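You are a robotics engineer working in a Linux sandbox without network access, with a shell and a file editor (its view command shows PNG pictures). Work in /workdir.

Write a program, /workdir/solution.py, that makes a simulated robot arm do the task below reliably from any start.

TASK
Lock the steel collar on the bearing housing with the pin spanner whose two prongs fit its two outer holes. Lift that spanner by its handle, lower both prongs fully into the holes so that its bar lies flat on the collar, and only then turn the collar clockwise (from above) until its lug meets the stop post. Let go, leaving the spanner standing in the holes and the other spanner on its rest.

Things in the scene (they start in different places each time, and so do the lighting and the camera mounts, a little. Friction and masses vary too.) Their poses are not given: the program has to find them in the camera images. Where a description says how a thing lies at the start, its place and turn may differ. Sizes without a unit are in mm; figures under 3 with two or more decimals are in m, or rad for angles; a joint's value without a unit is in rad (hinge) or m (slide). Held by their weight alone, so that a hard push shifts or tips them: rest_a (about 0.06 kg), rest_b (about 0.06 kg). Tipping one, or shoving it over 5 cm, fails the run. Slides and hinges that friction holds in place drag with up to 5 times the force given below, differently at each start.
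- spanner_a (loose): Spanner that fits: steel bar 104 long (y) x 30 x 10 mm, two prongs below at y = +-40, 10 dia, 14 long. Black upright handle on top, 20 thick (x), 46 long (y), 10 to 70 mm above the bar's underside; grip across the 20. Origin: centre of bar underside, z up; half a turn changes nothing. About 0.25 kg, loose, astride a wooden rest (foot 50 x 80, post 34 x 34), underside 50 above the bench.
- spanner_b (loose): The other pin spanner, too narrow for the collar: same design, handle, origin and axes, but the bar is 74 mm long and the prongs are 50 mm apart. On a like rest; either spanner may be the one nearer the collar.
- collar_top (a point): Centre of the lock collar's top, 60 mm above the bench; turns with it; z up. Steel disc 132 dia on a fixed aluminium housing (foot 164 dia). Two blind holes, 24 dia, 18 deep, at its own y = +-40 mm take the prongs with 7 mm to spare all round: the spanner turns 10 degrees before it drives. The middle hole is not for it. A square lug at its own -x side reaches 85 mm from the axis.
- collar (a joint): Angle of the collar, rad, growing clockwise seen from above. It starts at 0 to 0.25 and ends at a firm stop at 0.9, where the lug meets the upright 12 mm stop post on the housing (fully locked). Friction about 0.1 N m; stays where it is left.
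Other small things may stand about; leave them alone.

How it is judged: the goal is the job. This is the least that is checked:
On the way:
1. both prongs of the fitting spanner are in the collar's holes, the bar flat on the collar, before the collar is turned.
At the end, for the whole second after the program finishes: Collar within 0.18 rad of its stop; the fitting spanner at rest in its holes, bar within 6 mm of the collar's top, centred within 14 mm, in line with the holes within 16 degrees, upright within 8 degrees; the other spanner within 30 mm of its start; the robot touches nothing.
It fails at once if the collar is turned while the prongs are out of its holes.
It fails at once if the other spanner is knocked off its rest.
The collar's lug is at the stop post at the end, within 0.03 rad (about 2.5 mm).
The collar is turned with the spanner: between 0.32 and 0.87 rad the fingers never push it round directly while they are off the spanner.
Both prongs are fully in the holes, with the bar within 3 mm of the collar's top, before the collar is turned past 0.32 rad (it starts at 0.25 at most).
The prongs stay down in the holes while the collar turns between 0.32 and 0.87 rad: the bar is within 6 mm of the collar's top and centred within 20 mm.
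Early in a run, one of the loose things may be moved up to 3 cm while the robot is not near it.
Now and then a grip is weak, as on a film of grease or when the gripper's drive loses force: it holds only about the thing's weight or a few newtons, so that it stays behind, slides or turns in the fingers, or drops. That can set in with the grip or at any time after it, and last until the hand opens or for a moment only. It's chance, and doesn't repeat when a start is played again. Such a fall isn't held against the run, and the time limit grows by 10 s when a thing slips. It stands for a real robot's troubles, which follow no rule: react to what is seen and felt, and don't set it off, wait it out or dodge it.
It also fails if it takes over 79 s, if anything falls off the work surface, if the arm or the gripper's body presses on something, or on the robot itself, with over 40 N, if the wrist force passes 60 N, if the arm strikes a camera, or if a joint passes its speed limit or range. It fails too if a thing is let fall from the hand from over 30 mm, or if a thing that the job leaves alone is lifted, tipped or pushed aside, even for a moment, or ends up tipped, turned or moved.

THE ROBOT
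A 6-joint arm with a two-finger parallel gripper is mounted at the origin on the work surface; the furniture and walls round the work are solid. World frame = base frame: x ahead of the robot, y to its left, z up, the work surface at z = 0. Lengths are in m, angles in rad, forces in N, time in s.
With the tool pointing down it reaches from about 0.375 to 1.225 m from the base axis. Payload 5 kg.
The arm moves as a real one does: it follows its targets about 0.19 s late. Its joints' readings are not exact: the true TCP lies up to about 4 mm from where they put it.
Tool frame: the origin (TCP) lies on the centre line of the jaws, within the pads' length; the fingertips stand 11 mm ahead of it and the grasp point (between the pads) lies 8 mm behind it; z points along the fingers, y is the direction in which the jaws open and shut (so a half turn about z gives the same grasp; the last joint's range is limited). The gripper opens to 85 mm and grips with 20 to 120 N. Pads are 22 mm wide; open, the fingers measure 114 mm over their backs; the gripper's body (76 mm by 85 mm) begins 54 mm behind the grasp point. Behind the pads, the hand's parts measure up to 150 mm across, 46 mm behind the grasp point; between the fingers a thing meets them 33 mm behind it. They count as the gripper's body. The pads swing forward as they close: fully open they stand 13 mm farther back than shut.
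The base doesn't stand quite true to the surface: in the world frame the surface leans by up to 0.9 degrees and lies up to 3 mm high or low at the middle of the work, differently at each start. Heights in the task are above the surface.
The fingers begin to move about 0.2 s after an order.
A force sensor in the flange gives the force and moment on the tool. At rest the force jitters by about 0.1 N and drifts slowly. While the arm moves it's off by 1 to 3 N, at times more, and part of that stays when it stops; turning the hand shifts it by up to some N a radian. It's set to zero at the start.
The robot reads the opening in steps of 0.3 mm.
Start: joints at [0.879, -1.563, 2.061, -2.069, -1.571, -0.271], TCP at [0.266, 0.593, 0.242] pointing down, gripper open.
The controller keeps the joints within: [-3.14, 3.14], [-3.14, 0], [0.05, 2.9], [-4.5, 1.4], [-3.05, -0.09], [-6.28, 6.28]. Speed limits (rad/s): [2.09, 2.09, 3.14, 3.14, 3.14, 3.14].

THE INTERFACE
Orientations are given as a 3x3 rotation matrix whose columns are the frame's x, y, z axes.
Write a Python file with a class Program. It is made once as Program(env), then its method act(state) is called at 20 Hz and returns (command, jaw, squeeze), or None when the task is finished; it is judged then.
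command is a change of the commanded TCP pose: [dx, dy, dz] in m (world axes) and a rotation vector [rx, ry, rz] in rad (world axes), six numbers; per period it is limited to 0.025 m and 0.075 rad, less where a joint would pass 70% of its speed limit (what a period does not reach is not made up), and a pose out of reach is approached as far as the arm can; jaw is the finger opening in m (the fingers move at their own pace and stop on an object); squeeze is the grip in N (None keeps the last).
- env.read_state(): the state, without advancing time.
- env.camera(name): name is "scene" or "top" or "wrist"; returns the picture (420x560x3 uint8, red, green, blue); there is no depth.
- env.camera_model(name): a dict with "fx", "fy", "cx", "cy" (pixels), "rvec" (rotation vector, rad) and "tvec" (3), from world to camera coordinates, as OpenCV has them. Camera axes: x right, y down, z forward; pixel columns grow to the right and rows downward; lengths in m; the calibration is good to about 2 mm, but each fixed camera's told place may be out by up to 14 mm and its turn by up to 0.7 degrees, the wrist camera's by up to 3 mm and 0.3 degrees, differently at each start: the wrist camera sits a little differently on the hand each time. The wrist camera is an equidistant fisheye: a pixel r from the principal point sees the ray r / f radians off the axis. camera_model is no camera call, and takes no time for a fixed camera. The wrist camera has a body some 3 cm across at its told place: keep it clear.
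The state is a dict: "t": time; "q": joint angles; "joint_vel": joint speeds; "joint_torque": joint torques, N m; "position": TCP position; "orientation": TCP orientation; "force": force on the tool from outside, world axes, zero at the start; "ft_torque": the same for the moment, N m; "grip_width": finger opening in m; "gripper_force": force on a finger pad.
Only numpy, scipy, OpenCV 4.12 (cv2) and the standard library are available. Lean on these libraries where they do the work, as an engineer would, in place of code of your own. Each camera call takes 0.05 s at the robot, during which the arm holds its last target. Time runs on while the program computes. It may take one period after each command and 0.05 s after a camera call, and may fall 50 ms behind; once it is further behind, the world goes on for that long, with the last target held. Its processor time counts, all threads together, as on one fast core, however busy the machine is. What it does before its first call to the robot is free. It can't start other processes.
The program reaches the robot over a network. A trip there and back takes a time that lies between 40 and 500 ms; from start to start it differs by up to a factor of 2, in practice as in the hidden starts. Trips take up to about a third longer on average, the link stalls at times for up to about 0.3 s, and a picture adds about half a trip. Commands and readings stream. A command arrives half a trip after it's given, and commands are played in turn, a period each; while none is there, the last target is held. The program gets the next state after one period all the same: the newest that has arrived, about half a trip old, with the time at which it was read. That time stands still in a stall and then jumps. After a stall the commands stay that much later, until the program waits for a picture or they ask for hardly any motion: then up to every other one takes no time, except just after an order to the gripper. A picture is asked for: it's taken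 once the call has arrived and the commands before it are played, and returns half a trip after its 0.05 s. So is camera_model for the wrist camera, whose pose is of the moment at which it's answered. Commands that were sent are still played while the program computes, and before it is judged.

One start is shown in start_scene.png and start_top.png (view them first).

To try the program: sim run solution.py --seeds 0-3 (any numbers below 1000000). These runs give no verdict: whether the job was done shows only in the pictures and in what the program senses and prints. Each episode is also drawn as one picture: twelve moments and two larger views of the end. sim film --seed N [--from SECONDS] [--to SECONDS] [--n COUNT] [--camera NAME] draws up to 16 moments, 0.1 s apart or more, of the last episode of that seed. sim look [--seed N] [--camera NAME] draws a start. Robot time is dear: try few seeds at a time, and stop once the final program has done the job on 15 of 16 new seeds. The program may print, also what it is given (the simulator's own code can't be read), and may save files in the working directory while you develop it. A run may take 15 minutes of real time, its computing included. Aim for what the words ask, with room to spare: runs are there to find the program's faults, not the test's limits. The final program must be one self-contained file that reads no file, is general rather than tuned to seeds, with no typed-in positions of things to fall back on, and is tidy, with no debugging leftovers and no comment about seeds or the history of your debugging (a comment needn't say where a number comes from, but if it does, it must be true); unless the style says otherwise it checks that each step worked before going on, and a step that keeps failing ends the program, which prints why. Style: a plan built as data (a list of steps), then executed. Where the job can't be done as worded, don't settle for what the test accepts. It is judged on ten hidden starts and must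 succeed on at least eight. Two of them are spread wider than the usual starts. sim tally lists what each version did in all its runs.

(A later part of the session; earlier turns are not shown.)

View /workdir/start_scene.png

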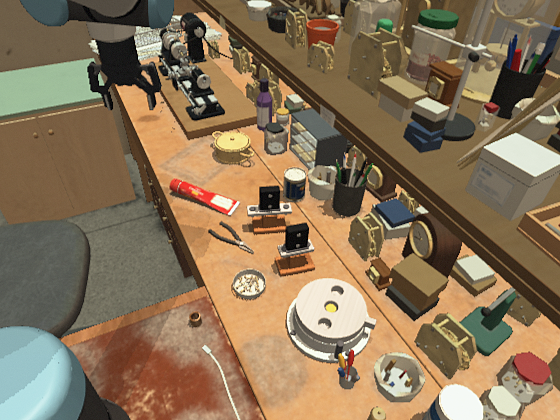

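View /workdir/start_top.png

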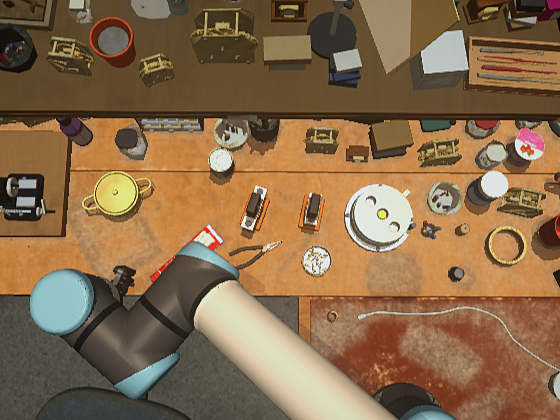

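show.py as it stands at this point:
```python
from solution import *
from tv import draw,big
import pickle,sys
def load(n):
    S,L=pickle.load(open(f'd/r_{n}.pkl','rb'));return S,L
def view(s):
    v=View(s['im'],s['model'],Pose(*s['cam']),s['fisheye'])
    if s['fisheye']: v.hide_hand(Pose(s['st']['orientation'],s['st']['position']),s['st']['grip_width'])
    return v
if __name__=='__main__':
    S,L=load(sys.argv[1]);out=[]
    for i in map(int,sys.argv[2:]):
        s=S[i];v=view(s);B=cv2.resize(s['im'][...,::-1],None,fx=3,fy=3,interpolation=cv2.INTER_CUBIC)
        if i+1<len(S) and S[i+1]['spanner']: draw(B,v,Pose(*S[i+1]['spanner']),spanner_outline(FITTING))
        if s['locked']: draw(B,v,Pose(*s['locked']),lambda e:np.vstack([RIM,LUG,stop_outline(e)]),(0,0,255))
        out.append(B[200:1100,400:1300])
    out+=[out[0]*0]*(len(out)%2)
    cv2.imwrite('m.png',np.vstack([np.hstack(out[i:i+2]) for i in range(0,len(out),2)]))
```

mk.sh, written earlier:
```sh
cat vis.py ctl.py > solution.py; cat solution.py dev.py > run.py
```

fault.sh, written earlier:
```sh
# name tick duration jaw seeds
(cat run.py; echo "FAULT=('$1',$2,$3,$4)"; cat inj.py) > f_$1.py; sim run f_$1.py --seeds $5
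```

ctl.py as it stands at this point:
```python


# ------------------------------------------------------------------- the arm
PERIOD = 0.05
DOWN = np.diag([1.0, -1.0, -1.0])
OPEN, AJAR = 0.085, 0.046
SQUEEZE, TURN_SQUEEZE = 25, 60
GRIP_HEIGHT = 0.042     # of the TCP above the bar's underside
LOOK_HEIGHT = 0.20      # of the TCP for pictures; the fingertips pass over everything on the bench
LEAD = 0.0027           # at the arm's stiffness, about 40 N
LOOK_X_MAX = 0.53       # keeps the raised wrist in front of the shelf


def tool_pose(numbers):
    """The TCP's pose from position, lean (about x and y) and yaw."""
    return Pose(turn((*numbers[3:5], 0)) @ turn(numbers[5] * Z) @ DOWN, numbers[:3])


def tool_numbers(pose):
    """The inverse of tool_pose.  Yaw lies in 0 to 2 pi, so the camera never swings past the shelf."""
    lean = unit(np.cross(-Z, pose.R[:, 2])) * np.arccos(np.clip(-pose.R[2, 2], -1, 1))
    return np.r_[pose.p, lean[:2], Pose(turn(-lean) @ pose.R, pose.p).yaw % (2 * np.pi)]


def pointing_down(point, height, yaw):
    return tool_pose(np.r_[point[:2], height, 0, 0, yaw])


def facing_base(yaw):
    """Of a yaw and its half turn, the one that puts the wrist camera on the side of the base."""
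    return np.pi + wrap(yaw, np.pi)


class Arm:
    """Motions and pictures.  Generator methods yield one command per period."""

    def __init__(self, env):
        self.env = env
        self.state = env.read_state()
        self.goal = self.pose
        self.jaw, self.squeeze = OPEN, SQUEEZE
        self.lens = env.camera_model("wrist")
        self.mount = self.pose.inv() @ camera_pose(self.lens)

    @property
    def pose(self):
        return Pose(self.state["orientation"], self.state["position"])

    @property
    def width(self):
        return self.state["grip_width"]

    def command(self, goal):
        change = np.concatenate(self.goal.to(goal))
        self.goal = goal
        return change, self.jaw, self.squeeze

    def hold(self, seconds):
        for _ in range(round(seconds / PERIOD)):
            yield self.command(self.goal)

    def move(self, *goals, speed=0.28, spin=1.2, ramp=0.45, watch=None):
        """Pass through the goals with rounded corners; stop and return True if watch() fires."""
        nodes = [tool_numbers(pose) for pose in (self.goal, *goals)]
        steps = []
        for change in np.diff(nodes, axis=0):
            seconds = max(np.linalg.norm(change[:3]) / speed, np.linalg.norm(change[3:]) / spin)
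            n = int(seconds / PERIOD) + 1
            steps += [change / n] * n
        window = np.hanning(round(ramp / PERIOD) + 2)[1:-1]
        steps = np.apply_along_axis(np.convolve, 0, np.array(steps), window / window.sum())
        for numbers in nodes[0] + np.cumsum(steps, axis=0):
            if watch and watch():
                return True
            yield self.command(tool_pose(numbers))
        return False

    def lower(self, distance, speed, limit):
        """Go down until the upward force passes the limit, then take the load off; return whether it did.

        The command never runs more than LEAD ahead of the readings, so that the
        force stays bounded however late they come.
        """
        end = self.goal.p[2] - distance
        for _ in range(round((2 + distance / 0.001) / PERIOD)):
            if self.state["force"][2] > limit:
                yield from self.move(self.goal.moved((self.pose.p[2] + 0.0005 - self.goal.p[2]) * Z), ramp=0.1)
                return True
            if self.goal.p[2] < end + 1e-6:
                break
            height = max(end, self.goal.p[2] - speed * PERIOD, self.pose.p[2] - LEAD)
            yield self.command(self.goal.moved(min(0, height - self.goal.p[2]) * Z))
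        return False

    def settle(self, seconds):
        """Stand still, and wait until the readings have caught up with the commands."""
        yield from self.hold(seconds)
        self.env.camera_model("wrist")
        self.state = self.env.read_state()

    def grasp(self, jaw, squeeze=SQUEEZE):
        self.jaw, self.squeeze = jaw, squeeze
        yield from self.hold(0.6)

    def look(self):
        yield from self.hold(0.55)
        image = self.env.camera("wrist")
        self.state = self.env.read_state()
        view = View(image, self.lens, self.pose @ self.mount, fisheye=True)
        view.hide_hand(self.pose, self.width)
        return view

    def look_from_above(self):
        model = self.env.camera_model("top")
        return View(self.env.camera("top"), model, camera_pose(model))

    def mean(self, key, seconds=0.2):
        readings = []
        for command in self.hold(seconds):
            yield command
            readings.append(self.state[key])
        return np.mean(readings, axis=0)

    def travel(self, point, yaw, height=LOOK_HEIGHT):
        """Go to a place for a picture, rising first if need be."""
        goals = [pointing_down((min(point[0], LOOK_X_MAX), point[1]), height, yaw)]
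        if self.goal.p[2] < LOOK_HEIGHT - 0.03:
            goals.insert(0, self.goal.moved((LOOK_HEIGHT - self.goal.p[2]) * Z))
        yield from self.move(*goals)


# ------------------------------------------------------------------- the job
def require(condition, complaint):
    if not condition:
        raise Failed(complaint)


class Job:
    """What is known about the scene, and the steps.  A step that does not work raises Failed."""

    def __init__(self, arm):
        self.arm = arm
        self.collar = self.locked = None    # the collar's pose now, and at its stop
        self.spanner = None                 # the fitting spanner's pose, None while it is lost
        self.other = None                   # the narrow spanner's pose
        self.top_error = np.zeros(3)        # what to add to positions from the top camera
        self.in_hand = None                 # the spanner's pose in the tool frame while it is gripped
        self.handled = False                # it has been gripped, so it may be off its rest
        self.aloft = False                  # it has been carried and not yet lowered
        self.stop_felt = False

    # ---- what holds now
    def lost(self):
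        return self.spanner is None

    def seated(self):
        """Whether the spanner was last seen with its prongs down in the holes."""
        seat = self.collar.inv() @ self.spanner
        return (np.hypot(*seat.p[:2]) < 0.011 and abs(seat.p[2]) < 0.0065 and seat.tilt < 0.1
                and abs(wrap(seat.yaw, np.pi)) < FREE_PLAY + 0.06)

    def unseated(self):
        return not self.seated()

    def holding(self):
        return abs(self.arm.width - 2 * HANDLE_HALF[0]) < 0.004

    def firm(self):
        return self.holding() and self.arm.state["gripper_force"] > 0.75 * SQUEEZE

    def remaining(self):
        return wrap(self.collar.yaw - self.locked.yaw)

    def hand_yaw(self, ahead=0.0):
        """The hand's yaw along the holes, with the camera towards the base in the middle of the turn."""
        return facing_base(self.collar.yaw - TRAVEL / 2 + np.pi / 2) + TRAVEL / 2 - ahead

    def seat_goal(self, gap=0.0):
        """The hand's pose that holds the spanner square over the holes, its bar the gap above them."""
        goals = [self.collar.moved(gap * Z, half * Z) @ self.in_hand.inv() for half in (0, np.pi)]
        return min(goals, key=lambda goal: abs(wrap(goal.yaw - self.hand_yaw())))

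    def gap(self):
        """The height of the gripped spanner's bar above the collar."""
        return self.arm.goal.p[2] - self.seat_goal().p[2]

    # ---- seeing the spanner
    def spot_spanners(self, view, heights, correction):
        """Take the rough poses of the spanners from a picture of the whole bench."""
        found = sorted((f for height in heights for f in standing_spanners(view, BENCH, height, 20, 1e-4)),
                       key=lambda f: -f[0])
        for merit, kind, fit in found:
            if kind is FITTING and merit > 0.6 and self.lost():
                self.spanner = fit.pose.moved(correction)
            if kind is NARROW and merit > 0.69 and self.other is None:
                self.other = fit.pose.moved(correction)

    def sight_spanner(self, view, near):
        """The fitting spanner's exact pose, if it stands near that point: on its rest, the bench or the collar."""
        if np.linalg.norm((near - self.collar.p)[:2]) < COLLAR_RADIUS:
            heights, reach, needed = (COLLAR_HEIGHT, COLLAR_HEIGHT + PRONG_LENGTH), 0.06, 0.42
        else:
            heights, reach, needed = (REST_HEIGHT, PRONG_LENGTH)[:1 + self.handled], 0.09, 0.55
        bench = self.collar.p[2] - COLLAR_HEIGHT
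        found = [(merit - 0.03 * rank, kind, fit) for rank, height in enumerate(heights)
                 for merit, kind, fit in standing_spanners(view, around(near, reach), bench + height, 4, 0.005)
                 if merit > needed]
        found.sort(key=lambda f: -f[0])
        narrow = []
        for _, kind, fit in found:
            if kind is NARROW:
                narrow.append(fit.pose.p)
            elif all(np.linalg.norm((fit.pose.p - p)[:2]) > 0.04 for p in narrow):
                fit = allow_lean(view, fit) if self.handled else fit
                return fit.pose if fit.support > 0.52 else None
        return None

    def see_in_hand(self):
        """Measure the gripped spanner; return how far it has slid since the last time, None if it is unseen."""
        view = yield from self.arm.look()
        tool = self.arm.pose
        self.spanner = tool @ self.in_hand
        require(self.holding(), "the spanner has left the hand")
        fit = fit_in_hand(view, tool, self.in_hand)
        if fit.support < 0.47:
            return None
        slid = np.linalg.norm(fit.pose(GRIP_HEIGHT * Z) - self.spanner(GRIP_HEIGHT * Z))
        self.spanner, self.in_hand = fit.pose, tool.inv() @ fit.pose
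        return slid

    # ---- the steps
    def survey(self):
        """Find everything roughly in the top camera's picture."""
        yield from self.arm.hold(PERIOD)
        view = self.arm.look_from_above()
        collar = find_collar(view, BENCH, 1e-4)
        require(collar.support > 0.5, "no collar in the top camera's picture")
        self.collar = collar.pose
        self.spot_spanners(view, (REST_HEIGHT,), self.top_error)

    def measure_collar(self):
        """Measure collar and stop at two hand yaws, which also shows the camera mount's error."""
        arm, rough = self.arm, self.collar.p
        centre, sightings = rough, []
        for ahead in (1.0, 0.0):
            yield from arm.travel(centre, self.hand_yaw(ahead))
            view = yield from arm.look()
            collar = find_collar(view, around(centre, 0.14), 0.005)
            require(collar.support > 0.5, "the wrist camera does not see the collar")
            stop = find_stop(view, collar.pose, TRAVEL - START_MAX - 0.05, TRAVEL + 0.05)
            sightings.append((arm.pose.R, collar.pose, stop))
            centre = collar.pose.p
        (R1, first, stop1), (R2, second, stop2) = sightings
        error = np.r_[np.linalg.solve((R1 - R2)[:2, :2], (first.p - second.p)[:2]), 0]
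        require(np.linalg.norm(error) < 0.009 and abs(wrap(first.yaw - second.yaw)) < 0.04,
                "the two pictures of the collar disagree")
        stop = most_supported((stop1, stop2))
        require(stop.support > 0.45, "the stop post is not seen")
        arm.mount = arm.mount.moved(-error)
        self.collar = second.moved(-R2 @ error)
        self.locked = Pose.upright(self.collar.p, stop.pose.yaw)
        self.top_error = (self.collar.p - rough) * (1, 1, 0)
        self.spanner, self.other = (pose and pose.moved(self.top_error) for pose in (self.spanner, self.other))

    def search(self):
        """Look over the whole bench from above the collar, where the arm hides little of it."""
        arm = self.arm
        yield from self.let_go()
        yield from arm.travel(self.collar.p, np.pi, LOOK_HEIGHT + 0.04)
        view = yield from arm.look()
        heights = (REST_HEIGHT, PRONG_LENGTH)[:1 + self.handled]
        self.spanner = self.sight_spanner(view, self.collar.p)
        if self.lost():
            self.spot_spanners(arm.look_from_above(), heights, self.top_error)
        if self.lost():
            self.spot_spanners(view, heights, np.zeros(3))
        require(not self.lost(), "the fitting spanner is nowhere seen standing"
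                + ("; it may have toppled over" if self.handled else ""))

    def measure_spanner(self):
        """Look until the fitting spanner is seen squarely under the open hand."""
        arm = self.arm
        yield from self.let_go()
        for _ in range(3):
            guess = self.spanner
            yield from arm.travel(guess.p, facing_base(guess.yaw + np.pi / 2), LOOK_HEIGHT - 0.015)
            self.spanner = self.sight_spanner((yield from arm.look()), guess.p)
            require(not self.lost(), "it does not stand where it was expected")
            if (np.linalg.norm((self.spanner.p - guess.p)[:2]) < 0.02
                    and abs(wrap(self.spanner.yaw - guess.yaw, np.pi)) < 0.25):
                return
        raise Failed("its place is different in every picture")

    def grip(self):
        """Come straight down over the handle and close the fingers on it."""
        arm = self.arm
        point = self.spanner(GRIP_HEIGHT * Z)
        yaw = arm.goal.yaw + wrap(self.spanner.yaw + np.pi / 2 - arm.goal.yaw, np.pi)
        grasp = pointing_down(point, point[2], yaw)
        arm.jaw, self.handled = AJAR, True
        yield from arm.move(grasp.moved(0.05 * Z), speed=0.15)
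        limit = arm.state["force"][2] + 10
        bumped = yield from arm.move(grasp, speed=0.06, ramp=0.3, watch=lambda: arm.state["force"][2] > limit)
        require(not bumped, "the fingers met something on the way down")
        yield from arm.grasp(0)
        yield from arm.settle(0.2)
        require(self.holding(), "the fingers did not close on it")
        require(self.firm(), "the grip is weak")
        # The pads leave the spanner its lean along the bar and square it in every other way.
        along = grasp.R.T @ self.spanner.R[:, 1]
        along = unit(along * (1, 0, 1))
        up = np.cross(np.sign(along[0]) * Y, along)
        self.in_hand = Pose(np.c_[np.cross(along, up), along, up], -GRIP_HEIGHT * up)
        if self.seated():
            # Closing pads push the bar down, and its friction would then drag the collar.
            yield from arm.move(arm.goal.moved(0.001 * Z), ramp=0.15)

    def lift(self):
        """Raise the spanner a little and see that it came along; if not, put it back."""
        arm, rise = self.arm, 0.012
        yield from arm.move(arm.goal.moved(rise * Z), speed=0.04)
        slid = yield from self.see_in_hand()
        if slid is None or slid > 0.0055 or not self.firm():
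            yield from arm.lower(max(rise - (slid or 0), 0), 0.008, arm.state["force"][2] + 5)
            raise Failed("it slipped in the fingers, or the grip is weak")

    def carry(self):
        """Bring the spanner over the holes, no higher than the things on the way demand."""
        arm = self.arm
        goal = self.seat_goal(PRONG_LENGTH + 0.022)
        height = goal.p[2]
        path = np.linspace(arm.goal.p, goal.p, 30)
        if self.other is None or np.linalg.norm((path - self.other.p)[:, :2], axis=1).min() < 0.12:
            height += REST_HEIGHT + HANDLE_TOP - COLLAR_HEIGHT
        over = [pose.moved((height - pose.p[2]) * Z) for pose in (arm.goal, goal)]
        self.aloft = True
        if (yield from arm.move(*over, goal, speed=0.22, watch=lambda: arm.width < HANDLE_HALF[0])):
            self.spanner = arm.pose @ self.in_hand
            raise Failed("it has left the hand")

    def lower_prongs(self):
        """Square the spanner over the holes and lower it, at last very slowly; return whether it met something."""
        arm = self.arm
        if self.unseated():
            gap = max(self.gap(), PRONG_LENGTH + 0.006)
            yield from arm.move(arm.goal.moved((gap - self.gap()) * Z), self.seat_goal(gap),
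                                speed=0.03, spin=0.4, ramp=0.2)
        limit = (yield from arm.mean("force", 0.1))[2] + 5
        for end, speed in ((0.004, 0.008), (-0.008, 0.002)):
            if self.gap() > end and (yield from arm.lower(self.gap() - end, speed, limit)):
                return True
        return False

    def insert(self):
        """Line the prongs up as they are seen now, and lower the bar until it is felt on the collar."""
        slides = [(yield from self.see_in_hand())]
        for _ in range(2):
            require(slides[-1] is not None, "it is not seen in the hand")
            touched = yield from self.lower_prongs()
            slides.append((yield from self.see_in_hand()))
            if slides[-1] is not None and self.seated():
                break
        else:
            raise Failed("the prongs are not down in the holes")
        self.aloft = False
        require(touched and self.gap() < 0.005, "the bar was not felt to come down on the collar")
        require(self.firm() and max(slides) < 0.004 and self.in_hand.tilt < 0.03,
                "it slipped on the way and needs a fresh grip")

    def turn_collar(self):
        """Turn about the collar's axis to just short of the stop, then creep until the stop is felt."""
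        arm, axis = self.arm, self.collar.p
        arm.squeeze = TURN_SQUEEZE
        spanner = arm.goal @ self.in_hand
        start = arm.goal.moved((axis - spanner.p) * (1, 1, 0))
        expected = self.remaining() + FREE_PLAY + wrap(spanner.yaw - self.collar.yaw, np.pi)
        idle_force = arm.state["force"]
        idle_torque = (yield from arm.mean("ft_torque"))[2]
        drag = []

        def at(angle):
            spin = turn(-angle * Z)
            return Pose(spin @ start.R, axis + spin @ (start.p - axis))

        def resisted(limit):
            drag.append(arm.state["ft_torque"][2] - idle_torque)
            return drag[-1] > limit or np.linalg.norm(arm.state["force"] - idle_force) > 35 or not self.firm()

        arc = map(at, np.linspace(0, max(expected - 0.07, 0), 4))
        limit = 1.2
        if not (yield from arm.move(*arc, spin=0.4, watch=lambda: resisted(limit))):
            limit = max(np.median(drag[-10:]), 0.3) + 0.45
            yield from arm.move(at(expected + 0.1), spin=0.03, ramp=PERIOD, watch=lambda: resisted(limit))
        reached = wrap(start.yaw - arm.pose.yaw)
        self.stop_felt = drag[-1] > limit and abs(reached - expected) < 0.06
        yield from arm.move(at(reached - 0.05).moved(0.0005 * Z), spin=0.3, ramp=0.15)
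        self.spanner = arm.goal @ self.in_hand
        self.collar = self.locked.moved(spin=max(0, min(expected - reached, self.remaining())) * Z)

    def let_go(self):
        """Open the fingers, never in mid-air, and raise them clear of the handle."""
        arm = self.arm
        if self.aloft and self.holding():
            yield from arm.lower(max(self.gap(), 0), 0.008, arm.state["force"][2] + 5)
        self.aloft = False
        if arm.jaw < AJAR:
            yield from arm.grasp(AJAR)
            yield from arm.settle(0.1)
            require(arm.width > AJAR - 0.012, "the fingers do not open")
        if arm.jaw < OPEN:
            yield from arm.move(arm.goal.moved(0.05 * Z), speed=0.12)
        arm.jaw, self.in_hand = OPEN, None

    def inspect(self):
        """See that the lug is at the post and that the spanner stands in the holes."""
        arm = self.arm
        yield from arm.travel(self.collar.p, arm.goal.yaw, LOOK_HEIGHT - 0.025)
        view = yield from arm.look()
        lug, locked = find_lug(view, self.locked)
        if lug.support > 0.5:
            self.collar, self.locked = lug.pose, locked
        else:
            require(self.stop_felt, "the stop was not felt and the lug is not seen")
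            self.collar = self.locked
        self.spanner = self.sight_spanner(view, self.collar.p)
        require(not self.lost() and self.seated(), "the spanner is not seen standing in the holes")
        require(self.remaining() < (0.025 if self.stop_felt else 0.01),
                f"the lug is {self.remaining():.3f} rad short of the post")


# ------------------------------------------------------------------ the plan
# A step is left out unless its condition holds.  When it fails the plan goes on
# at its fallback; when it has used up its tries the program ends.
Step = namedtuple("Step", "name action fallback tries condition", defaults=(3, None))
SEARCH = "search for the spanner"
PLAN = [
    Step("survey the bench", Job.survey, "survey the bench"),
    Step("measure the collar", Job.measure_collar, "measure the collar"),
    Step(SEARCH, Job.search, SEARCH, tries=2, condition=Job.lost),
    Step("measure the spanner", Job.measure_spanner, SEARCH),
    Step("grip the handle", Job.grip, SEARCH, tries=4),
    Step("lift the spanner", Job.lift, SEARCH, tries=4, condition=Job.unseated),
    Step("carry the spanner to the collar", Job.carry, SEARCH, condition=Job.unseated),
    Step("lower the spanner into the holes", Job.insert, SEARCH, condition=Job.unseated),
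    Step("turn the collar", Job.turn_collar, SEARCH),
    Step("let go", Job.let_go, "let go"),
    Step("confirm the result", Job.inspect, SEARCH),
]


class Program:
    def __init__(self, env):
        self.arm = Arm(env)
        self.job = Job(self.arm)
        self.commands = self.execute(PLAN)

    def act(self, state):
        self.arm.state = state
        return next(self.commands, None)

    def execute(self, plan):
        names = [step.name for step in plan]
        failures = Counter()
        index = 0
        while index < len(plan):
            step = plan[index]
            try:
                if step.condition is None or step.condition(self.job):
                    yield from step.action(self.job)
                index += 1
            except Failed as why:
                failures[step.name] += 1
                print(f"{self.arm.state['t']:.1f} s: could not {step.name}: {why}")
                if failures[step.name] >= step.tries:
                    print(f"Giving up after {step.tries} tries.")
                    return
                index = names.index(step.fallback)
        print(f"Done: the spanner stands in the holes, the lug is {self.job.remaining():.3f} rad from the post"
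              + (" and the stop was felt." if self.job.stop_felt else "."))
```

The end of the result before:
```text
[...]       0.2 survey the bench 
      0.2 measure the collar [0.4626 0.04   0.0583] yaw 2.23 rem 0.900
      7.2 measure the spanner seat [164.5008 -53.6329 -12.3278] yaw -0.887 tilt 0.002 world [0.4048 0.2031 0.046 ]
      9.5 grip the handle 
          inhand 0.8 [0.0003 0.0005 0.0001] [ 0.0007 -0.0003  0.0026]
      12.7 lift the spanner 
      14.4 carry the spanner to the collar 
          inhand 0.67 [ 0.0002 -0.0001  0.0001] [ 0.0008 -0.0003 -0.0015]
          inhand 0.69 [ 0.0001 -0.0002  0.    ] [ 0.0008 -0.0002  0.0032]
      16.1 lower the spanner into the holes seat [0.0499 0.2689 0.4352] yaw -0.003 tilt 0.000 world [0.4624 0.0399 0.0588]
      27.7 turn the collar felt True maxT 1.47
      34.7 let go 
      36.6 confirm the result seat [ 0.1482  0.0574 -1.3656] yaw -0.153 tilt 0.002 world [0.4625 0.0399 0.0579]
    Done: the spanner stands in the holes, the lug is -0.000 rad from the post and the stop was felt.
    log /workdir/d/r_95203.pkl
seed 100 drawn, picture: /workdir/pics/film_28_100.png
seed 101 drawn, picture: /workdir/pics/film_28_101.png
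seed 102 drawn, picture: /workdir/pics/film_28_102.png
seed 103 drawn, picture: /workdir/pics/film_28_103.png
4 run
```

```bash
cd /workdir; python3 -c "
from show import *
np.set_printoptions(precision=1,suppress=True)
S,L=load(41801)
for st,p,y in L[::2]:
  if 12.6<st['t']<15.5 or 22<st['t']<27.6: print(round(st['t'],2),st['position']*1e3,st['force'],round(st['grip_width'],4),round(st['gripper_force'],1))
out=[cv2.resize(S[i]['im'][...,::-1],None,fx=1.6,fy=1.6,interpolation=cv2.INTER_CUBIC) for i in (7,8)]
cv2.imwrite('m.png',np.hstack(out))
"; sim film --seed 100 --from 25.2 --to 27.4 --n 12
```

View /workdir/m.png

```text
12.68 [439.  259.   91.8] [0.  5.2 0.7] 0.0251 0.0
13.18 [439.1 259.1  91.8] [-0.4  4.6  2.9] 0.0196 29.8
13.28 [439.1 259.1  91.8] [-0.4  4.9  2.6] 0.0196 29.8
13.38 [439.1 259.1  91.8] [-0.5  4.9  2.2] 0.0198 28.3
13.48 [439.1 259.1  91.8] [0.2 4.8 2.6] 0.0198 26.6
13.58 [439.1 259.1  91.8] [-0.3  5.   2.4] 0.0198 26.6
13.68 [439.1 259.1  91.8] [0.5 5.  0.7] 0.0198 26.4
13.78 [438.8 259.   92. ] [ 0.6  4.6 -1.7] 0.0198 26.1
13.87 [438.8 259.   92.9] [ 1.1  4.4 -1.7] 0.0198 25.6
13.96 [438.8 259.   94.8] [ 0.7  4.7 -1.2] 0.0198 23.9
14.08 [438.9 259.   98.5] [ 0.3  5.5 -1.7] 0.0198 20.9
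14.09 [438.9 259.   98.7] [ 0.8  5.2 -1.5] 0.0198 20.7
14.28 [438.9 259.  102.6] [-0.2  4.7 -1.7] 0.0196 24.5
14.38 [438.9 259.  103.2] [-0.   4.8 -1.7] 0.0196 24.5
15.43 [438.9 259.  103.6] [-0.4  4.6 -1.8] 0.0196 24.5
22.08 [439.1 258.3  93.7] [-0.1  5.5  0.9] 0.046 0.0
22.18 [439.1 258.3  92.5] [-0.   5.1  0.3] 0.046 0.0
22.28 [439.2 258.3  92.1] [0.  4.9 0.7] 0.034 0.0
22.38 [439.2 258.3  91.9] [1.2 0.9 7.1] 0.0196 30.6
22.89 [439.3 258.3  92. ] [-0.6  4.7  3.4] 0.0196 29.7
22.98 [439.3 258.3  92. ] [-0.7  4.7  3.2] 0.0196 29.7
23.09 [439.3 258.3  92. ] [-0.9  4.7  3.4] 0.0196 29.7
23.18 [439.3 258.3  92. ] [-0.8  4.9  3.6] 0.0196 29.7
23.29 [439.3 258.3  92. ] [-0.5  5.   3. ] 0.0196 29.7
23.39 [439.2 258.3  92. ] [ 0.   5.2 -1. ] 0.0196 29.3
23.48 [439.  258.3  92.4] [-0.3  4.9 -2.4] 0.0196 29.1
23.59 [439.  258.3  94.1] [ 0.4  4.8 -1.8] 0.0196 29.1
23.69 [439.  258.3  96.8] [ 0.2  4.2 -2.2] 0.0196 29.1
23.79 [439.  258.3  99.7] [ 0.7  5.  -1.8] 0.0196 29.1
23.89 [439.1 258.3 101.9] [ 0.1  5.8 -1.8] 0.0196 29.1
23.98 [439.1 258.3 102.9] [ 0.3  5.6 -2.5] 0.0196 29.1
24.98 [439.1 258.3 103.8] [ 0.4  5.3 -0.9] 0.0198 12.7
25.06 [439.2 258.3 103.8] [ 0.3  5.  -0.5] 0.0198 15.0
25.17 [439.2 258.3 103.8] [ 0.5  4.8 -0.7] 0.0198 15.0
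25.27 [439.2 258.3 103.8] [ 0.5  5.  -0.7] 0.0198 15.0
25.37 [439.1 258.3 103.8] [ 0.3  4.8 -1.1] 0.0198 15.0
25.48 [439.1 258.3 103.9] [ 0.2  5.2 -1.6] 0.0198 15.0
25.57 [439.  258.3 105.4] [ 0.8  4.9 -1.3] 0.0198 15.0
25.67 [439.  258.1 109.7] [ 0.5  5.5 -1.5] 0.0196 15.0
25.77 [439.7 256.4 118.9] [ 0.2  5.8 -2.2] 0.0196 15.0
25.88 [442.1 250.4 127.7] [ 0.6  6.7 -1.5] 0.0188 29.0
25.98 [446.4 238.7 133.5] [ 0.8  6.7 -1.9] 0.0188 29.0
26.07 [451.7 224.  136. ] [ 1.2  5.7 -1.7] 0.0188 29.0
26.18 [458.5 205.  137.1] [ 0.4  5.7 -1. ] 0.0188 29.0
26.27 [464.7 187.9 137.4] [ 0.5  5.4 -2.6] 0.0188 29.0
26.37 [471.5 168.7 137.5] [ 0.7 11.9 -1.3] 0.0188 29.5
26.48 [479.9 148.3 138.4] [1.8 2.5 6.1] 0.0152 5.1
26.57 [485.  131.6 137.8] [2.1 3.6 0.5] 0.0005 0.0
26.67 [488.6 121.  137.7] [1.9 3.9 0.8] 0.0 0.0
26.77 [490.7 114.5 137.7] [2.  4.3 0.7] 0.0 0.0
26.87 [491.5 112.2 137.7] [1.9 4.1 0.3] 0.0 0.0
picture: /workdir/pics/part_1_100.png
```

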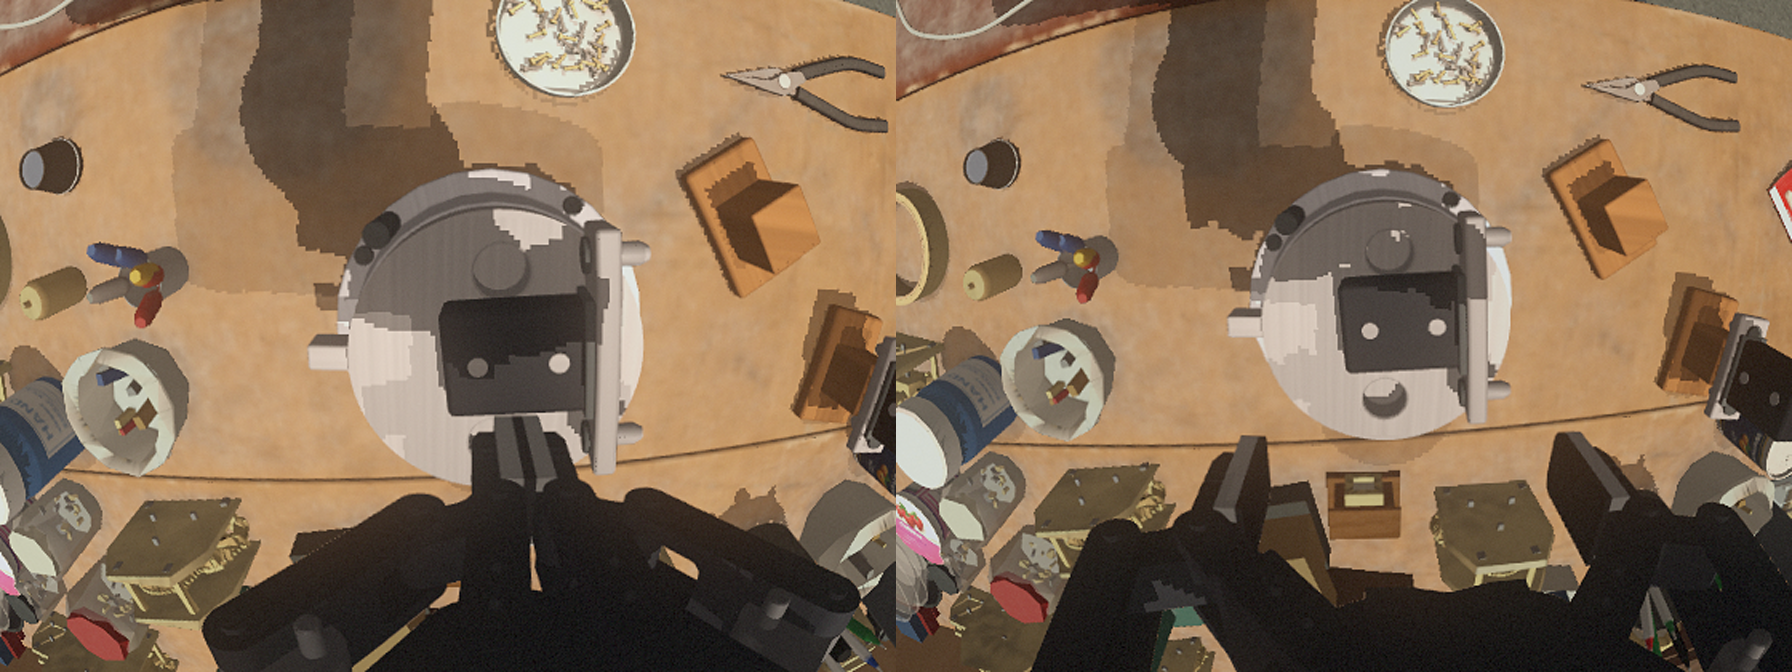

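```bash
cd /workdir; python3 - <<'E'
s=open('ctl.py').read()
def rep(a,b):
    global s
    assert a in s,a
    s=s.replace(a,b)
a=s.index('    def lift(self');b=s.index('    def lower_prongs')
s=s[:a]+'''    def at_carry_height(self, pose):
        """The hand's pose raised so that the prongs clear what is on the way, even if the spanner slides down."""
        goal = self.seat_goal(PRONG_LENGTH)
        height = goal.p[2] + HANDLE_TOP - self.in_hand.p[2] + FINGERTIP + 0.004
        path = np.linspace(self.arm.goal.p, goal.p, 30)
        if self.other is None or np.linalg.norm((path - self.other.p)[:, :2], axis=1).min() < 0.12:
            height += REST_HEIGHT + HANDLE_TOP - COLLAR_HEIGHT
        return pose.moved((height - pose.p[2]) * Z)

    def lift(self):
        """Raise the spanner a little, see that it came along, and go on up.  A weak grip puts it back."""
        arm, stood = self.arm, self.spanner.p[2]
        yield from arm.move(arm.goal.moved(0.012 * Z), speed=0.04)
        slid = yield from self.see_in_hand()
        good = slid is not None and slid < 0.0055 and self.firm()
        if good and (yield from arm.move(self.at_carry_height(arm.goal), speed=0.2, watch=lambda: not self.firm())):
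            good = (yield from self.see_in_hand()) is not None and self.firm()
        if not good:
            yield from arm.lower(max(self.spanner.p[2] - stood, 0), 0.008, arm.state["force"][2] + 5)
            raise Failed("it slipped in the fingers, or the grip is weak")

    def carry(self):
        """Bring the spanner to a little above the holes."""
        arm = self.arm
        goal = self.seat_goal(PRONG_LENGTH + 0.022)
        over = [self.at_carry_height(pose) for pose in (arm.goal, goal)]
        self.aloft = True
        if (yield from arm.move(*over, speed=0.25, watch=lambda: arm.width < HANDLE_HALF[0])):
            self.spanner = arm.pose @ self.in_hand
            raise Failed("it has left the hand")
        yield from arm.move(goal, speed=0.15, ramp=0.3)

'''+s[b:]
rep("LEAD = 0.0027           # at the arm's stiffness, about 40 N","FINGERTIP = 0.011       # ahead of the TCP\nLEAD = 0.0027           # pushed this far into something rigid, the arm presses with about 40 N")
open('ctl.py','w').write(s)
E
sh mk.sh; sh fault.sh lift 26 12 0.0215 100; sh fault.sh lift 22 22 0.0215 103
```

```text
seed 100: ran (54.17 s, 2.61 s of it while the program computed)
  peaks (forces smoothed over 0.04 s; joint_speed as a share of its limit): {'wrist_N': 17.36, 'joint_speed': 0.36}
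  printed:
      0.2 survey the bench 
      0.2 measure the collar [0.4919 0.1105 0.06  ] yaw 1.50 rem 0.655
      7.6 measure the spanner seat [144.6542  62.9324 -10.2823] yaw 0.635 tilt 0.004 world [0.439  0.2591 0.0497]
      9.9 grip the handle 
          inhand 0.77 [ 0.     -0.0003  0.    ] [0.0001 0.     0.0027]
    INJECT 14.3333
      13.1 lift the spanner 
    17.1 s: could not lift the spanner: the spanner has left the hand
      17.1 measure the spanner seat [144.0399  63.2094 -10.3367] yaw 0.634 tilt 0.004 world [0.4387 0.2586 0.0496]
      20.7 grip the handle 
          inhand 0.77 [-0.     -0.0002 -0.    ] [0.0002 0.     0.002 ]
      24.2 lift the spanner 
      27.1 carry the spanner to the collar 
          inhand 0.67 [-0.     -0.0001 -0.    ] [0.0005 0.     0.0031]
          inhand 0.65 [-0. -0. -0.] [0.0003 0.     0.003 ]
      28.6 lower the spanner into the holes seat [-0.0001  0.2067  0.0044] yaw -0.003 tilt 0.001 world [0.4917 0.1105 0.06  ]
      41.5 turn the collar felt True maxT 1.37
      48.4 let go 
      50.4 confirm the result seat [0.0555 0.5185 1.383 ] yaw -0.144 tilt 0.003 world [0.4915 0.1109 0.0612]
    Done: the spanner stands in the holes, the lug is -0.002 rad from the post and the stop was felt.
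    log /workdir/d/r_41801.pkl
seed 100 drawn, picture: /workdir/pics/film_29_100.png
1 run
seed 103: ran (52.53 s, 2.22 s of it while the program computed)
  peaks (forces smoothed over 0.04 s; joint_speed as a share of its limit): {'wrist_N': 41.7, 'joint_speed': 0.53}
  printed:
      0.2 survey the bench 
      0.2 measure the collar [0.4627 0.0402 0.0582] yaw 2.23 rem 0.899
      7.2 measure the spanner seat [164.5227 -53.4885 -12.151 ] yaw -0.885 tilt 0.002 world [0.4048 0.2032 0.046 ]
      9.5 grip the handle 
    INJECT 13.7
          inhand 0.8 [0.0003 0.0006 0.    ] [ 0.0007 -0.0003  0.0019]
      12.7 lift the spanner 
    16.2 s: could not lift the spanner: it slipped in the fingers, or the grip is weak
      16.2 measure the spanner seat [165.3295 -53.3899 -12.1804] yaw -0.883 tilt 0.002 world [0.4042 0.2038 0.046 ]
      19.9 grip the handle 
          inhand 0.8 [0.0003 0.0006 0.0001] [ 0.0005 -0.0003  0.0006]
      23.2 lift the spanner 
      25.9 carry the spanner to the collar 
          inhand 0.67 [ 0.0001 -0.0001 -0.    ] [ 0.0007 -0.0001  0.0046]
          inhand 0.69 [ 0.0001 -0.0001 -0.0001] [ 0.0008 -0.      0.0027]
      27.5 lower the spanner into the holes seat [ 0.0739  0.2111 -1.5779] yaw -0.003 tilt 0.000 world [0.4625 0.0401 0.0566]
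      39.9 turn the collar felt True maxT 1.43
      47.1 let go 
      49.1 confirm the result seat [ 0.1446  0.3381 -1.6611] yaw -0.154 tilt 0.001 world [0.4622 0.0401 0.0576]
    Done: the spanner stands in the holes, the lug is 0.004 rad from the post and the stop was felt.
    log /workdir/d/r_95203.pkl
seed 103 drawn, picture: /workdir/pics/film_30_103.png
1 run
```

```bash
cd /workdir; sed -i 's/^LEAD = 0.0027 .*/LEAD = 0.0023           # pushed this far into something rigid, the arm presses with about 35 N/' ctl.py; sh mk.sh; awk 'length>120' solution.py; wc -l solution.py; sed -n '1,50p;225,560p' solution.py
```

```text
956 solution.py
"""Lock the bearing housing's collar with the pin spanner that fits it.

The top camera finds the things roughly, the wrist camera fits their outlines
exactly, and the wrist sensor feels the collar's top and the stop.  The job is
the list PLAN at the end of the file; Program executes it.
Lengths are in m, angles in rad, forces in N.
"""
from collections import Counter, namedtuple

import cv2
import numpy as np
from scipy.ndimage import maximum_filter
from scipy.optimize import least_squares
from scipy.spatial.transform import Rotation
from scipy.special import expit

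cv2.setNumThreads(1)

# ---------------------------------------------------------------- the things
Spanner = namedtuple("Spanner", "half_length prong")
FITTING, NARROW = Spanner(0.052, 0.040), Spanner(0.037, 0.025)
BAR_HALF_WIDTH, BAR_TOP = 0.015, 0.010
HANDLE_HALF, HANDLE_TOP, HANDLE_ROUND = (0.010, 0.023), 0.070, 0.003
PLATE = np.array([(-0.013, -0.0252, BAR_TOP), (0.013, 0.0252, 0.0115)])    # dark plate under the handle
EDGE_BIAS = 0.0003      # the black handle's edges are found this far inside it
PRONG_LENGTH, PRONG_HEAD = 0.014, 0.0075
REST_HEIGHT = 0.050
COLLAR_HEIGHT, COLLAR_RADIUS = 0.060, 0.066
HOLE_RADIUS, MIDDLE_RADIUS = 0.012, 0.013
LUG_REACH, LUG_HALF_WIDTH, LUG_TOP = 0.085, 0.0058, -0.002
POST_CIRCLE, POST_RADIUS, POST_TOP, POST_AHEAD = 0.0757, 0.006, -0.0035, 0.159
BOLT_CIRCLE, BOLT_RADIUS, BOLT_TOP = 0.076, 0.005, -0.046
TRAVEL, START_MAX = 0.9, 0.25
FREE_PLAY = np.radians(10)
BENCH = ((0.24, 0.60), (-0.35, 0.75))   # x and y span of the bench in front of the shelf
X, Y, Z = np.eye(3)


class Failed(Exception):
    """A step did not work."""


# ------------------------------------------------------------------ geometry
def turn(vector):
    return cv2.Rodrigues(np.asarray(vector, float))[0]


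def wrap(angle, period=2 * np.pi):
    return (angle + period / 2) % period - period / 2

HOLES = np.vstack([circle((0, y, 0), HOLE_RADIUS, 28) for y in (-FITTING.prong, FITTING.prong)])
LUG = np.vstack(
    [line((-COLLAR_RADIUS - 0.002, y, LUG_TOP), (-LUG_REACH, y, LUG_TOP), step=0.0015)
     for y in (-LUG_HALF_WIDTH, LUG_HALF_WIDTH)]
    + [line((-LUG_REACH, -LUG_HALF_WIDTH, LUG_TOP), (-LUG_REACH, LUG_HALF_WIDTH, LUG_TOP), step=0.0015)])


def stop_outline(eye, bolts=4):
    """The stop post and the housing's bolts, in the frame that the collar has when locked."""
    def at(radius, angle, z):
        return np.array([-radius * np.cos(angle), -radius * np.sin(angle), z])

    post = at(POST_CIRCLE, -POST_AHEAD, POST_TOP)
    side = POST_RADIUS * unit(np.cross(Z, eye - post))
    parts = [circle(post, POST_RADIUS, 24)]
    parts += [line(post + s, post + s - 0.045 * Z, step=0.004) for s in (side, -side)]
    parts += [circle(at(BOLT_CIRCLE, TRAVEL + np.pi / 4 + k * np.pi / 2, BOLT_TOP), BOLT_RADIUS, 12)
              for k in range(bolts)]
    outline = np.vstack(parts)
    points = outline[:, :3]
    on_top = points + (eye - points) * (-points[:, 2:] / (eye[2] - points[:, 2:]))
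    return outline[np.hypot(on_top[:, 0], on_top[:, 1]) > COLLAR_RADIUS + 0.001]


# ------------------------------------------------------------- model fitting
Fit = namedtuple("Fit", "pose support")


def edge_profiles(view, pose, outline, offsets):
    """Edge strength (0 to 1) across each visible outline point, at the offsets in pixels."""
    points = outline[:, :3]
    uv = view.project(pose(points))
    seen = sample(view.clear, uv) > 0.99
    points, uv = points[seen], uv[seen]
    if len(points) < 8:
        raise Failed("the thing is out of sight")
    along = unit(view.project(pose(points + 1e-4 * outline[seen, 3:])) - uv)
    normal = np.c_[-along[:, 1], along[:, 0]]
    at = uv[:, None] + offsets[:, None] * normal[:, None]
    step = np.linalg.norm(sample(view.tone, at + 0.7 * normal[:, None])
                          - sample(view.tone, at - 0.7 * normal[:, None]), axis=-1)
    return points, uv, normal, step / (step + 0.04) * sample(view.clear, at)


def support(view, pose, outline):
    """How well the picture's edges back the outline: 0 to 1, and over 0.5 if it is there."""
    try:
        return float(edge_profiles(view, pose, outline, np.array([-0.5, 0.5]))[3].max(axis=1).mean())
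    except Failed:
        return 0.0


def refine(view, start, outline_from, shift_sd, spin_sd, reaches=(5, 3, 2, 1.5), axes=np.eye(3)):
    """Pull the outline onto the picture's edges.

    The pose may leave the start by about the given deviations along and about the axes.
    """
    spread = np.r_[shift_sd, spin_sd]

    def posed(x):
        return start.moved(axes @ (x * spread)[:3], axes @ (x * spread)[3:])

    x = np.zeros(6)
    for reach in reaches:
        offsets = np.arange(-2 * reach, 2 * reach + 0.1, 0.25)
        outline = outline_from(posed(x).inv()(view.pose.p))
        points, uv, normal, strength = edge_profiles(view, posed(x), outline, offsets)
        peaks = strength * (strength >= maximum_filter(strength, (1, 7)))
        peaks[:, [0, -1]] = 0
        merit = peaks * np.exp(-0.5 * (offsets / reach) ** 2)
        found = uv + offsets[merit.argmax(axis=1), None] * normal
        weight = np.sqrt(np.clip(merit.max(axis=1) - 0.2, 0, None))

        def residuals(x):
            miss = ((view.project(posed(x)(points)) - found) * normal).sum(axis=1)
            return np.r_[weight * reach / 3 * np.arcsinh(miss * 3 / reach), x]

        x = least_squares(residuals, x, method="lm", xtol=1e-3, ftol=1e-3, max_nfev=40).x
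    return Fit(posed(x), support(view, posed(x), outline_from(posed(x).inv()(view.pose.p))))


def best_yaw(view, centre, outline_from, yaws):
    poses = [Pose.upright(centre, yaw) for yaw in yaws]
    return max(poses, key=lambda pose: support(view, pose, outline_from(pose.inv()(view.pose.p))))


def around(point, reach):
    return [(c - reach, c + reach) for c in point[:2]]


def find_axis(view, area):
    """The collar's centre: a grey disc with a warm-coloured middle, inside a round edge."""
    step = 0.0015
    grid, uv = view.plan(area, COLLAR_HEIGHT, step)
    kx, ky = np.mgrid[-60:61, -60:61] * step
    r, a = np.hypot(kx, ky), np.arctan2(ky, kx)
    clear = sample(view.clear, uv)

    def response(image, kernel):
        return cv2.filter2D(image * clear, -1, kernel, borderType=cv2.BORDER_CONSTANT)

    def share(mask):
        return mask / mask.sum()

    disc, middle, outside = (r > 0.018) & (r < COLLAR_RADIUS), r < 0.008, (r > 0.080) & (r < 0.090)
    score = response(sample(view.grey - view.black, uv) - 0.5,
                     share(disc) - 0.4 * share(middle) - 0.5 * share(outside))
    gx, gy = np.gradient(sample(view.tone[..., 0], uv))
    size = np.hypot(gx, gy) + 1e-9
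    edge, direction = size / (size + 0.015), 2 * np.arctan2(gy, gx)
    ring = share(abs(r - COLLAR_RADIUS) < 0.002) + 0.5 * share(abs(r - MIDDLE_RADIUS) < 0.0015)
    score += sum(response(edge * f(direction), ring * f(2 * a)) for f in (np.cos, np.sin))
    return grid.reshape(-1, 3)[score.argmax()]


def find_collar(view, area, depth_sd):
    """The pose of the collar while its holes are uncovered."""
    shift_sd = (0.01, 0.01, depth_sd)
    pose = Pose.upright(find_axis(view, area), 0)
    pose = refine(view, pose, lambda eye: np.vstack([RIM, MIDDLE]), shift_sd, (1e-4,) * 3, (3, 3, 2, 1.5)).pose
    marks = np.vstack([HOLES, LUG])
    pose = best_yaw(view, pose.p, lambda eye: marks, np.arange(0, 2 * np.pi, 0.03))
    whole = np.vstack([RIM, MIDDLE, marks])
    return refine(view, pose, lambda eye: whole, shift_sd, (1e-4, 1e-4, 0.1), (2, 1.5, 1.5))


def find_stop(view, collar, nearest, farthest):
    """The pose that the collar has when locked, between the given turns from its present one."""
    pose = best_yaw(view, collar.p, stop_outline, collar.yaw - np.arange(nearest, farthest, 0.012))
    return refine(view, pose, stop_outline, (1e-4,) * 3, (1e-4, 1e-4, 0.05), (1.5, 1.5))


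def find_lug(view, locked):
    """The collar's pose from its rim and lug alone, and the locked pose from the post in the same picture."""
    def about_axis(pose, outline_from, sd):
        return refine(view, pose, outline_from, (1e-4,) * 3, (1e-4, 1e-4, sd), (1.5, 1.5))

    centre = refine(view, locked, lambda eye: RIM, (0.002,) * 3, (1e-4,) * 3, (3, 2, 1.5)).pose.p
    yaws = locked.yaw + np.arange(-0.03, TRAVEL + 0.03, 0.01)
    lug = about_axis(best_yaw(view, centre, lambda eye: LUG, yaws), lambda eye: LUG, 0.05)
    post = about_axis(Pose.upright(centre, locked.yaw), lambda eye: stop_outline(eye, bolts=0), 0.01)
    return lug, post.pose


def match_spanner(view, kind, pose, reach):
    """Slide the spanner's shape over the picture; return the score and the pose."""
    bar, handle = (view.project(pose(corners(*box.T))) for box in spanner_boxes(kind))
    jacobian = (view.project(pose.p + 0.03 * Z + 0.001 * np.array([X, Y]))
                - view.project(pose.p + 0.03 * Z)).T / 0.001
    scale = np.sqrt(abs(np.linalg.det(jacobian)))
    stride = max(1.0, scale * 0.002)
    slide, rim = int(reach * scale / stride), 3
    low = np.vstack([bar, handle]).min(axis=0) - rim * stride
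    w, h = ((np.vstack([bar, handle]).max(axis=0) - low) / stride).astype(int) + rim + 1
    label = np.zeros((h, w), np.uint8)
    fill(label, (bar - low) / stride, 1)
    fill(label, (handle - low) / stride, 2)
    halo = (cv2.dilate(label, np.ones((2 * rim + 1,) * 2)) > 0) & (label == 0)
    uv = low + stride * np.dstack(np.meshgrid(np.arange(-slide, w + slide), np.arange(-slide, h + slide)))
    clear = sample(view.clear, uv)
    score = 0
    for colour, inside, outside in ((view.grey, label > 0, halo), (view.black, label == 2, halo | (label == 1))):
        template = inside / inside.sum() - outside / outside.sum()
        score = score + cv2.matchTemplate((sample(colour, uv) - 0.5) * clear,
                                          template.astype(np.float32), cv2.TM_CCORR)
    _, best, _, at = cv2.minMaxLoc(score / 2)
    return best, pose.moved(np.r_[np.linalg.solve(jacobian, (np.array(at) - slide) * stride), 0])


def dark_spots(view, area, height, count):
    """The places in the area that look most like a black handle at that height."""
    step = 0.003
    grid, uv = view.plan(area, height, step)
    black = sample((2 * view.black + view.grey) / 3 * view.clear, uv)
    score = cv2.GaussianBlur(black, (0, 0), 0.008 / step) - cv2.GaussianBlur(black, (0, 0), 0.03 / step)
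    peaks = (score == maximum_filter(score, 13)) & (score > 0.2)
    return grid[peaks][np.argsort(-score[peaks])[:count]]


def find_standing(view, spot, height, kind):
    """The best match for an upright spanner near the spot, with its bar at that height."""
    start = np.r_[spot[:2], height]
    _, pose = max((match_spanner(view, kind, Pose.upright(start, yaw), 0.016)
                   for yaw in np.arange(0, np.pi, np.pi / 15)), key=lambda m: m[0])
    return max((match_spanner(view, kind, pose.moved(spin=d * Z), 0.005)
                for d in (-0.14, -0.07, 0, 0.07, 0.14)), key=lambda m: m[0])


def standing_spanners(view, area, height, count, depth_sd):
    """Upright spanners in the area as (merit, kind, fit), the most convincing first."""
    matches = sorted((find_standing(view, spot, height, FITTING)
                      for spot in dark_spots(view, area, height + 0.045, count)), key=lambda m: -m[0])
    found = []
    for _, pose in matches[:5]:
        rivals = []
        for kind in (FITTING, NARROW):
            try:
                fit = refine(view, match_spanner(view, kind, pose, 0.008)[1], spanner_outline(kind),
                             (0.01, 0.01, depth_sd), (0.005, 0.005, 0.1))
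            except Failed:
                continue
            rivals.append(((match_spanner(view, kind, fit.pose, 0.002)[0] + fit.support) / 2, kind, fit))
        found += sorted(rivals, key=lambda r: -r[0])[:1]
    return sorted(found, key=lambda r: -r[0])


def most_supported(fits):
    return max(fits, key=lambda fit: fit.support)


def allow_lean(view, upright):
    """The fit of a leaning spanner if it is clearly better than the upright one."""
    pose = upright.pose
    starts = [pose @ Pose(turn(spin), 0.03 * (Z - turn(spin) @ Z)) for spin in 0.15 * np.array([X, -X, Y, -Y])]
    leaning = most_supported(refine(view, start, spanner_outline(FITTING), (0.006,) * 3, (0.1,) * 3)
                             for start in starts)
    return leaning if leaning.support > upright.support + 0.06 else upright


def fit_in_hand(view, tool, expected):
    """The gripped spanner's pose.

    Between the pads it can slide, and swing about the jaws' axis; once it has
    slid down to the fingertips it can roll as well.
    """
    outline = spanner_outline(FITTING)

    def attempt(pose, shift, spin, roll_sd=0.003):
        start = tool @ Pose(turn(spin), shift) @ tool.inv() @ pose
        return refine(view, start, outline, (0.006, 0.002 + 0.04 * roll_sd, 0.006), (roll_sd, 0.1, 0.02),
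                      (6, 4, 2, 1.5), tool.R)

    steady = refine(view, tool @ expected, outline, (0.0003, 0.002, 0.0003), (0.003, 0.002, 0.02), (3, 2, 1.5), tool.R)
    best = most_supported(attempt(steady.pose, down * Z, swing * Y)
                          for down in (0, 0.012, 0.024) for swing in (-0.3, -0.1, 0.1, 0.3))
    if best.support < steady.support + 0.04 and steady.support > 0.55:
        return steady
    best = most_supported([best] + [attempt(best.pose, (ahead, 0, down), 0 * Y)
                                    for ahead in (-0.005, 0, 0.005) for down in (-0.005, 0.006)])
    if best.support > 0.55:
        return best
    return most_supported([best] + [attempt(steady.pose, (ahead, -0.024 * roll, 0.03), roll * X, 0.1)
                                    for ahead in (-0.006, 0, 0.006) for roll in np.linspace(-0.4, 0.4, 8)])


# ------------------------------------------------------------------- the arm
PERIOD = 0.05
DOWN = np.diag([1.0, -1.0, -1.0])
OPEN, AJAR = 0.085, 0.046
SQUEEZE, TURN_SQUEEZE = 25, 60
GRIP_HEIGHT = 0.042     # of the TCP above the bar's underside
LOOK_HEIGHT = 0.20      # of the TCP for pictures; the fingertips pass over everything on the bench
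FINGERTIP = 0.011       # ahead of the TCP
LEAD = 0.0023           # pushed this far into something rigid, the arm presses with about 35 N
LOOK_X_MAX = 0.53       # keeps the raised wrist in front of the shelf


def tool_pose(numbers):
    """The TCP's pose from position, lean (about x and y) and yaw."""
    return Pose(turn((*numbers[3:5], 0)) @ turn(numbers[5] * Z) @ DOWN, numbers[:3])


def tool_numbers(pose):
    """The inverse of tool_pose.  Yaw lies in 0 to 2 pi, so the camera never swings past the shelf."""
    lean = unit(np.cross(-Z, pose.R[:, 2])) * np.arccos(np.clip(-pose.R[2, 2], -1, 1))
    return np.r_[pose.p, lean[:2], Pose(turn(-lean) @ pose.R, pose.p).yaw % (2 * np.pi)]


def pointing_down(point, height, yaw):
    return tool_pose(np.r_[point[:2], height, 0, 0, yaw])


def facing_base(yaw):
    """Of a yaw and its half turn, the one that puts the wrist camera on the side of the base."""
    return np.pi + wrap(yaw, np.pi)


class Arm:
    """Motions and pictures.  Generator methods yield one command per period."""

    def __init__(self, env):
        self.env = env
        self.state = env.read_state()
        self.goal = self.pose
        self.jaw, self.squeeze = OPEN, SQUEEZE
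        self.lens = env.camera_model("wrist")
        self.mount = self.pose.inv() @ camera_pose(self.lens)

    @property
    def pose(self):
        return Pose(self.state["orientation"], self.state["position"])

    @property
    def width(self):
        return self.state["grip_width"]

    def command(self, goal):
        change = np.concatenate(self.goal.to(goal))
        self.goal = goal
        return change, self.jaw, self.squeeze

    def hold(self, seconds):
        for _ in range(round(seconds / PERIOD)):
            yield self.command(self.goal)

    def move(self, *goals, speed=0.28, spin=1.2, ramp=0.45, watch=None):
        """Pass through the goals with rounded corners; stop and return True if watch() fires."""
        nodes = [tool_numbers(pose) for pose in (self.goal, *goals)]
        steps = []
        for change in np.diff(nodes, axis=0):
            seconds = max(np.linalg.norm(change[:3]) / speed, np.linalg.norm(change[3:]) / spin)
            n = int(seconds / PERIOD) + 1
            steps += [change / n] * n
        window = np.hanning(round(ramp / PERIOD) + 2)[1:-1]
        steps = np.apply_along_axis(np.convolve, 0, np.array(steps), window / window.sum())
        for numbers in nodes[0] + np.cumsum(steps, axis=0):
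            if watch and watch():
                return True
            yield self.command(tool_pose(numbers))
        return False

    def lower(self, distance, speed, limit):
        """Go down until the upward force passes the limit, then take the load off; return whether it did.

        The command never runs more than LEAD ahead of the readings, so that the
        force stays bounded however late they come.
        """
        end = self.goal.p[2] - distance
        for _ in range(round((2 + distance / 0.001) / PERIOD)):
            if self.state["force"][2] > limit:
                yield from self.move(self.goal.moved((self.pose.p[2] + 0.0005 - self.goal.p[2]) * Z), ramp=0.1)
                return True
            if self.goal.p[2] < end + 1e-6:
                break
            height = max(end, self.goal.p[2] - speed * PERIOD, self.pose.p[2] - LEAD)
            yield self.command(self.goal.moved(min(0, height - self.goal.p[2]) * Z))
```

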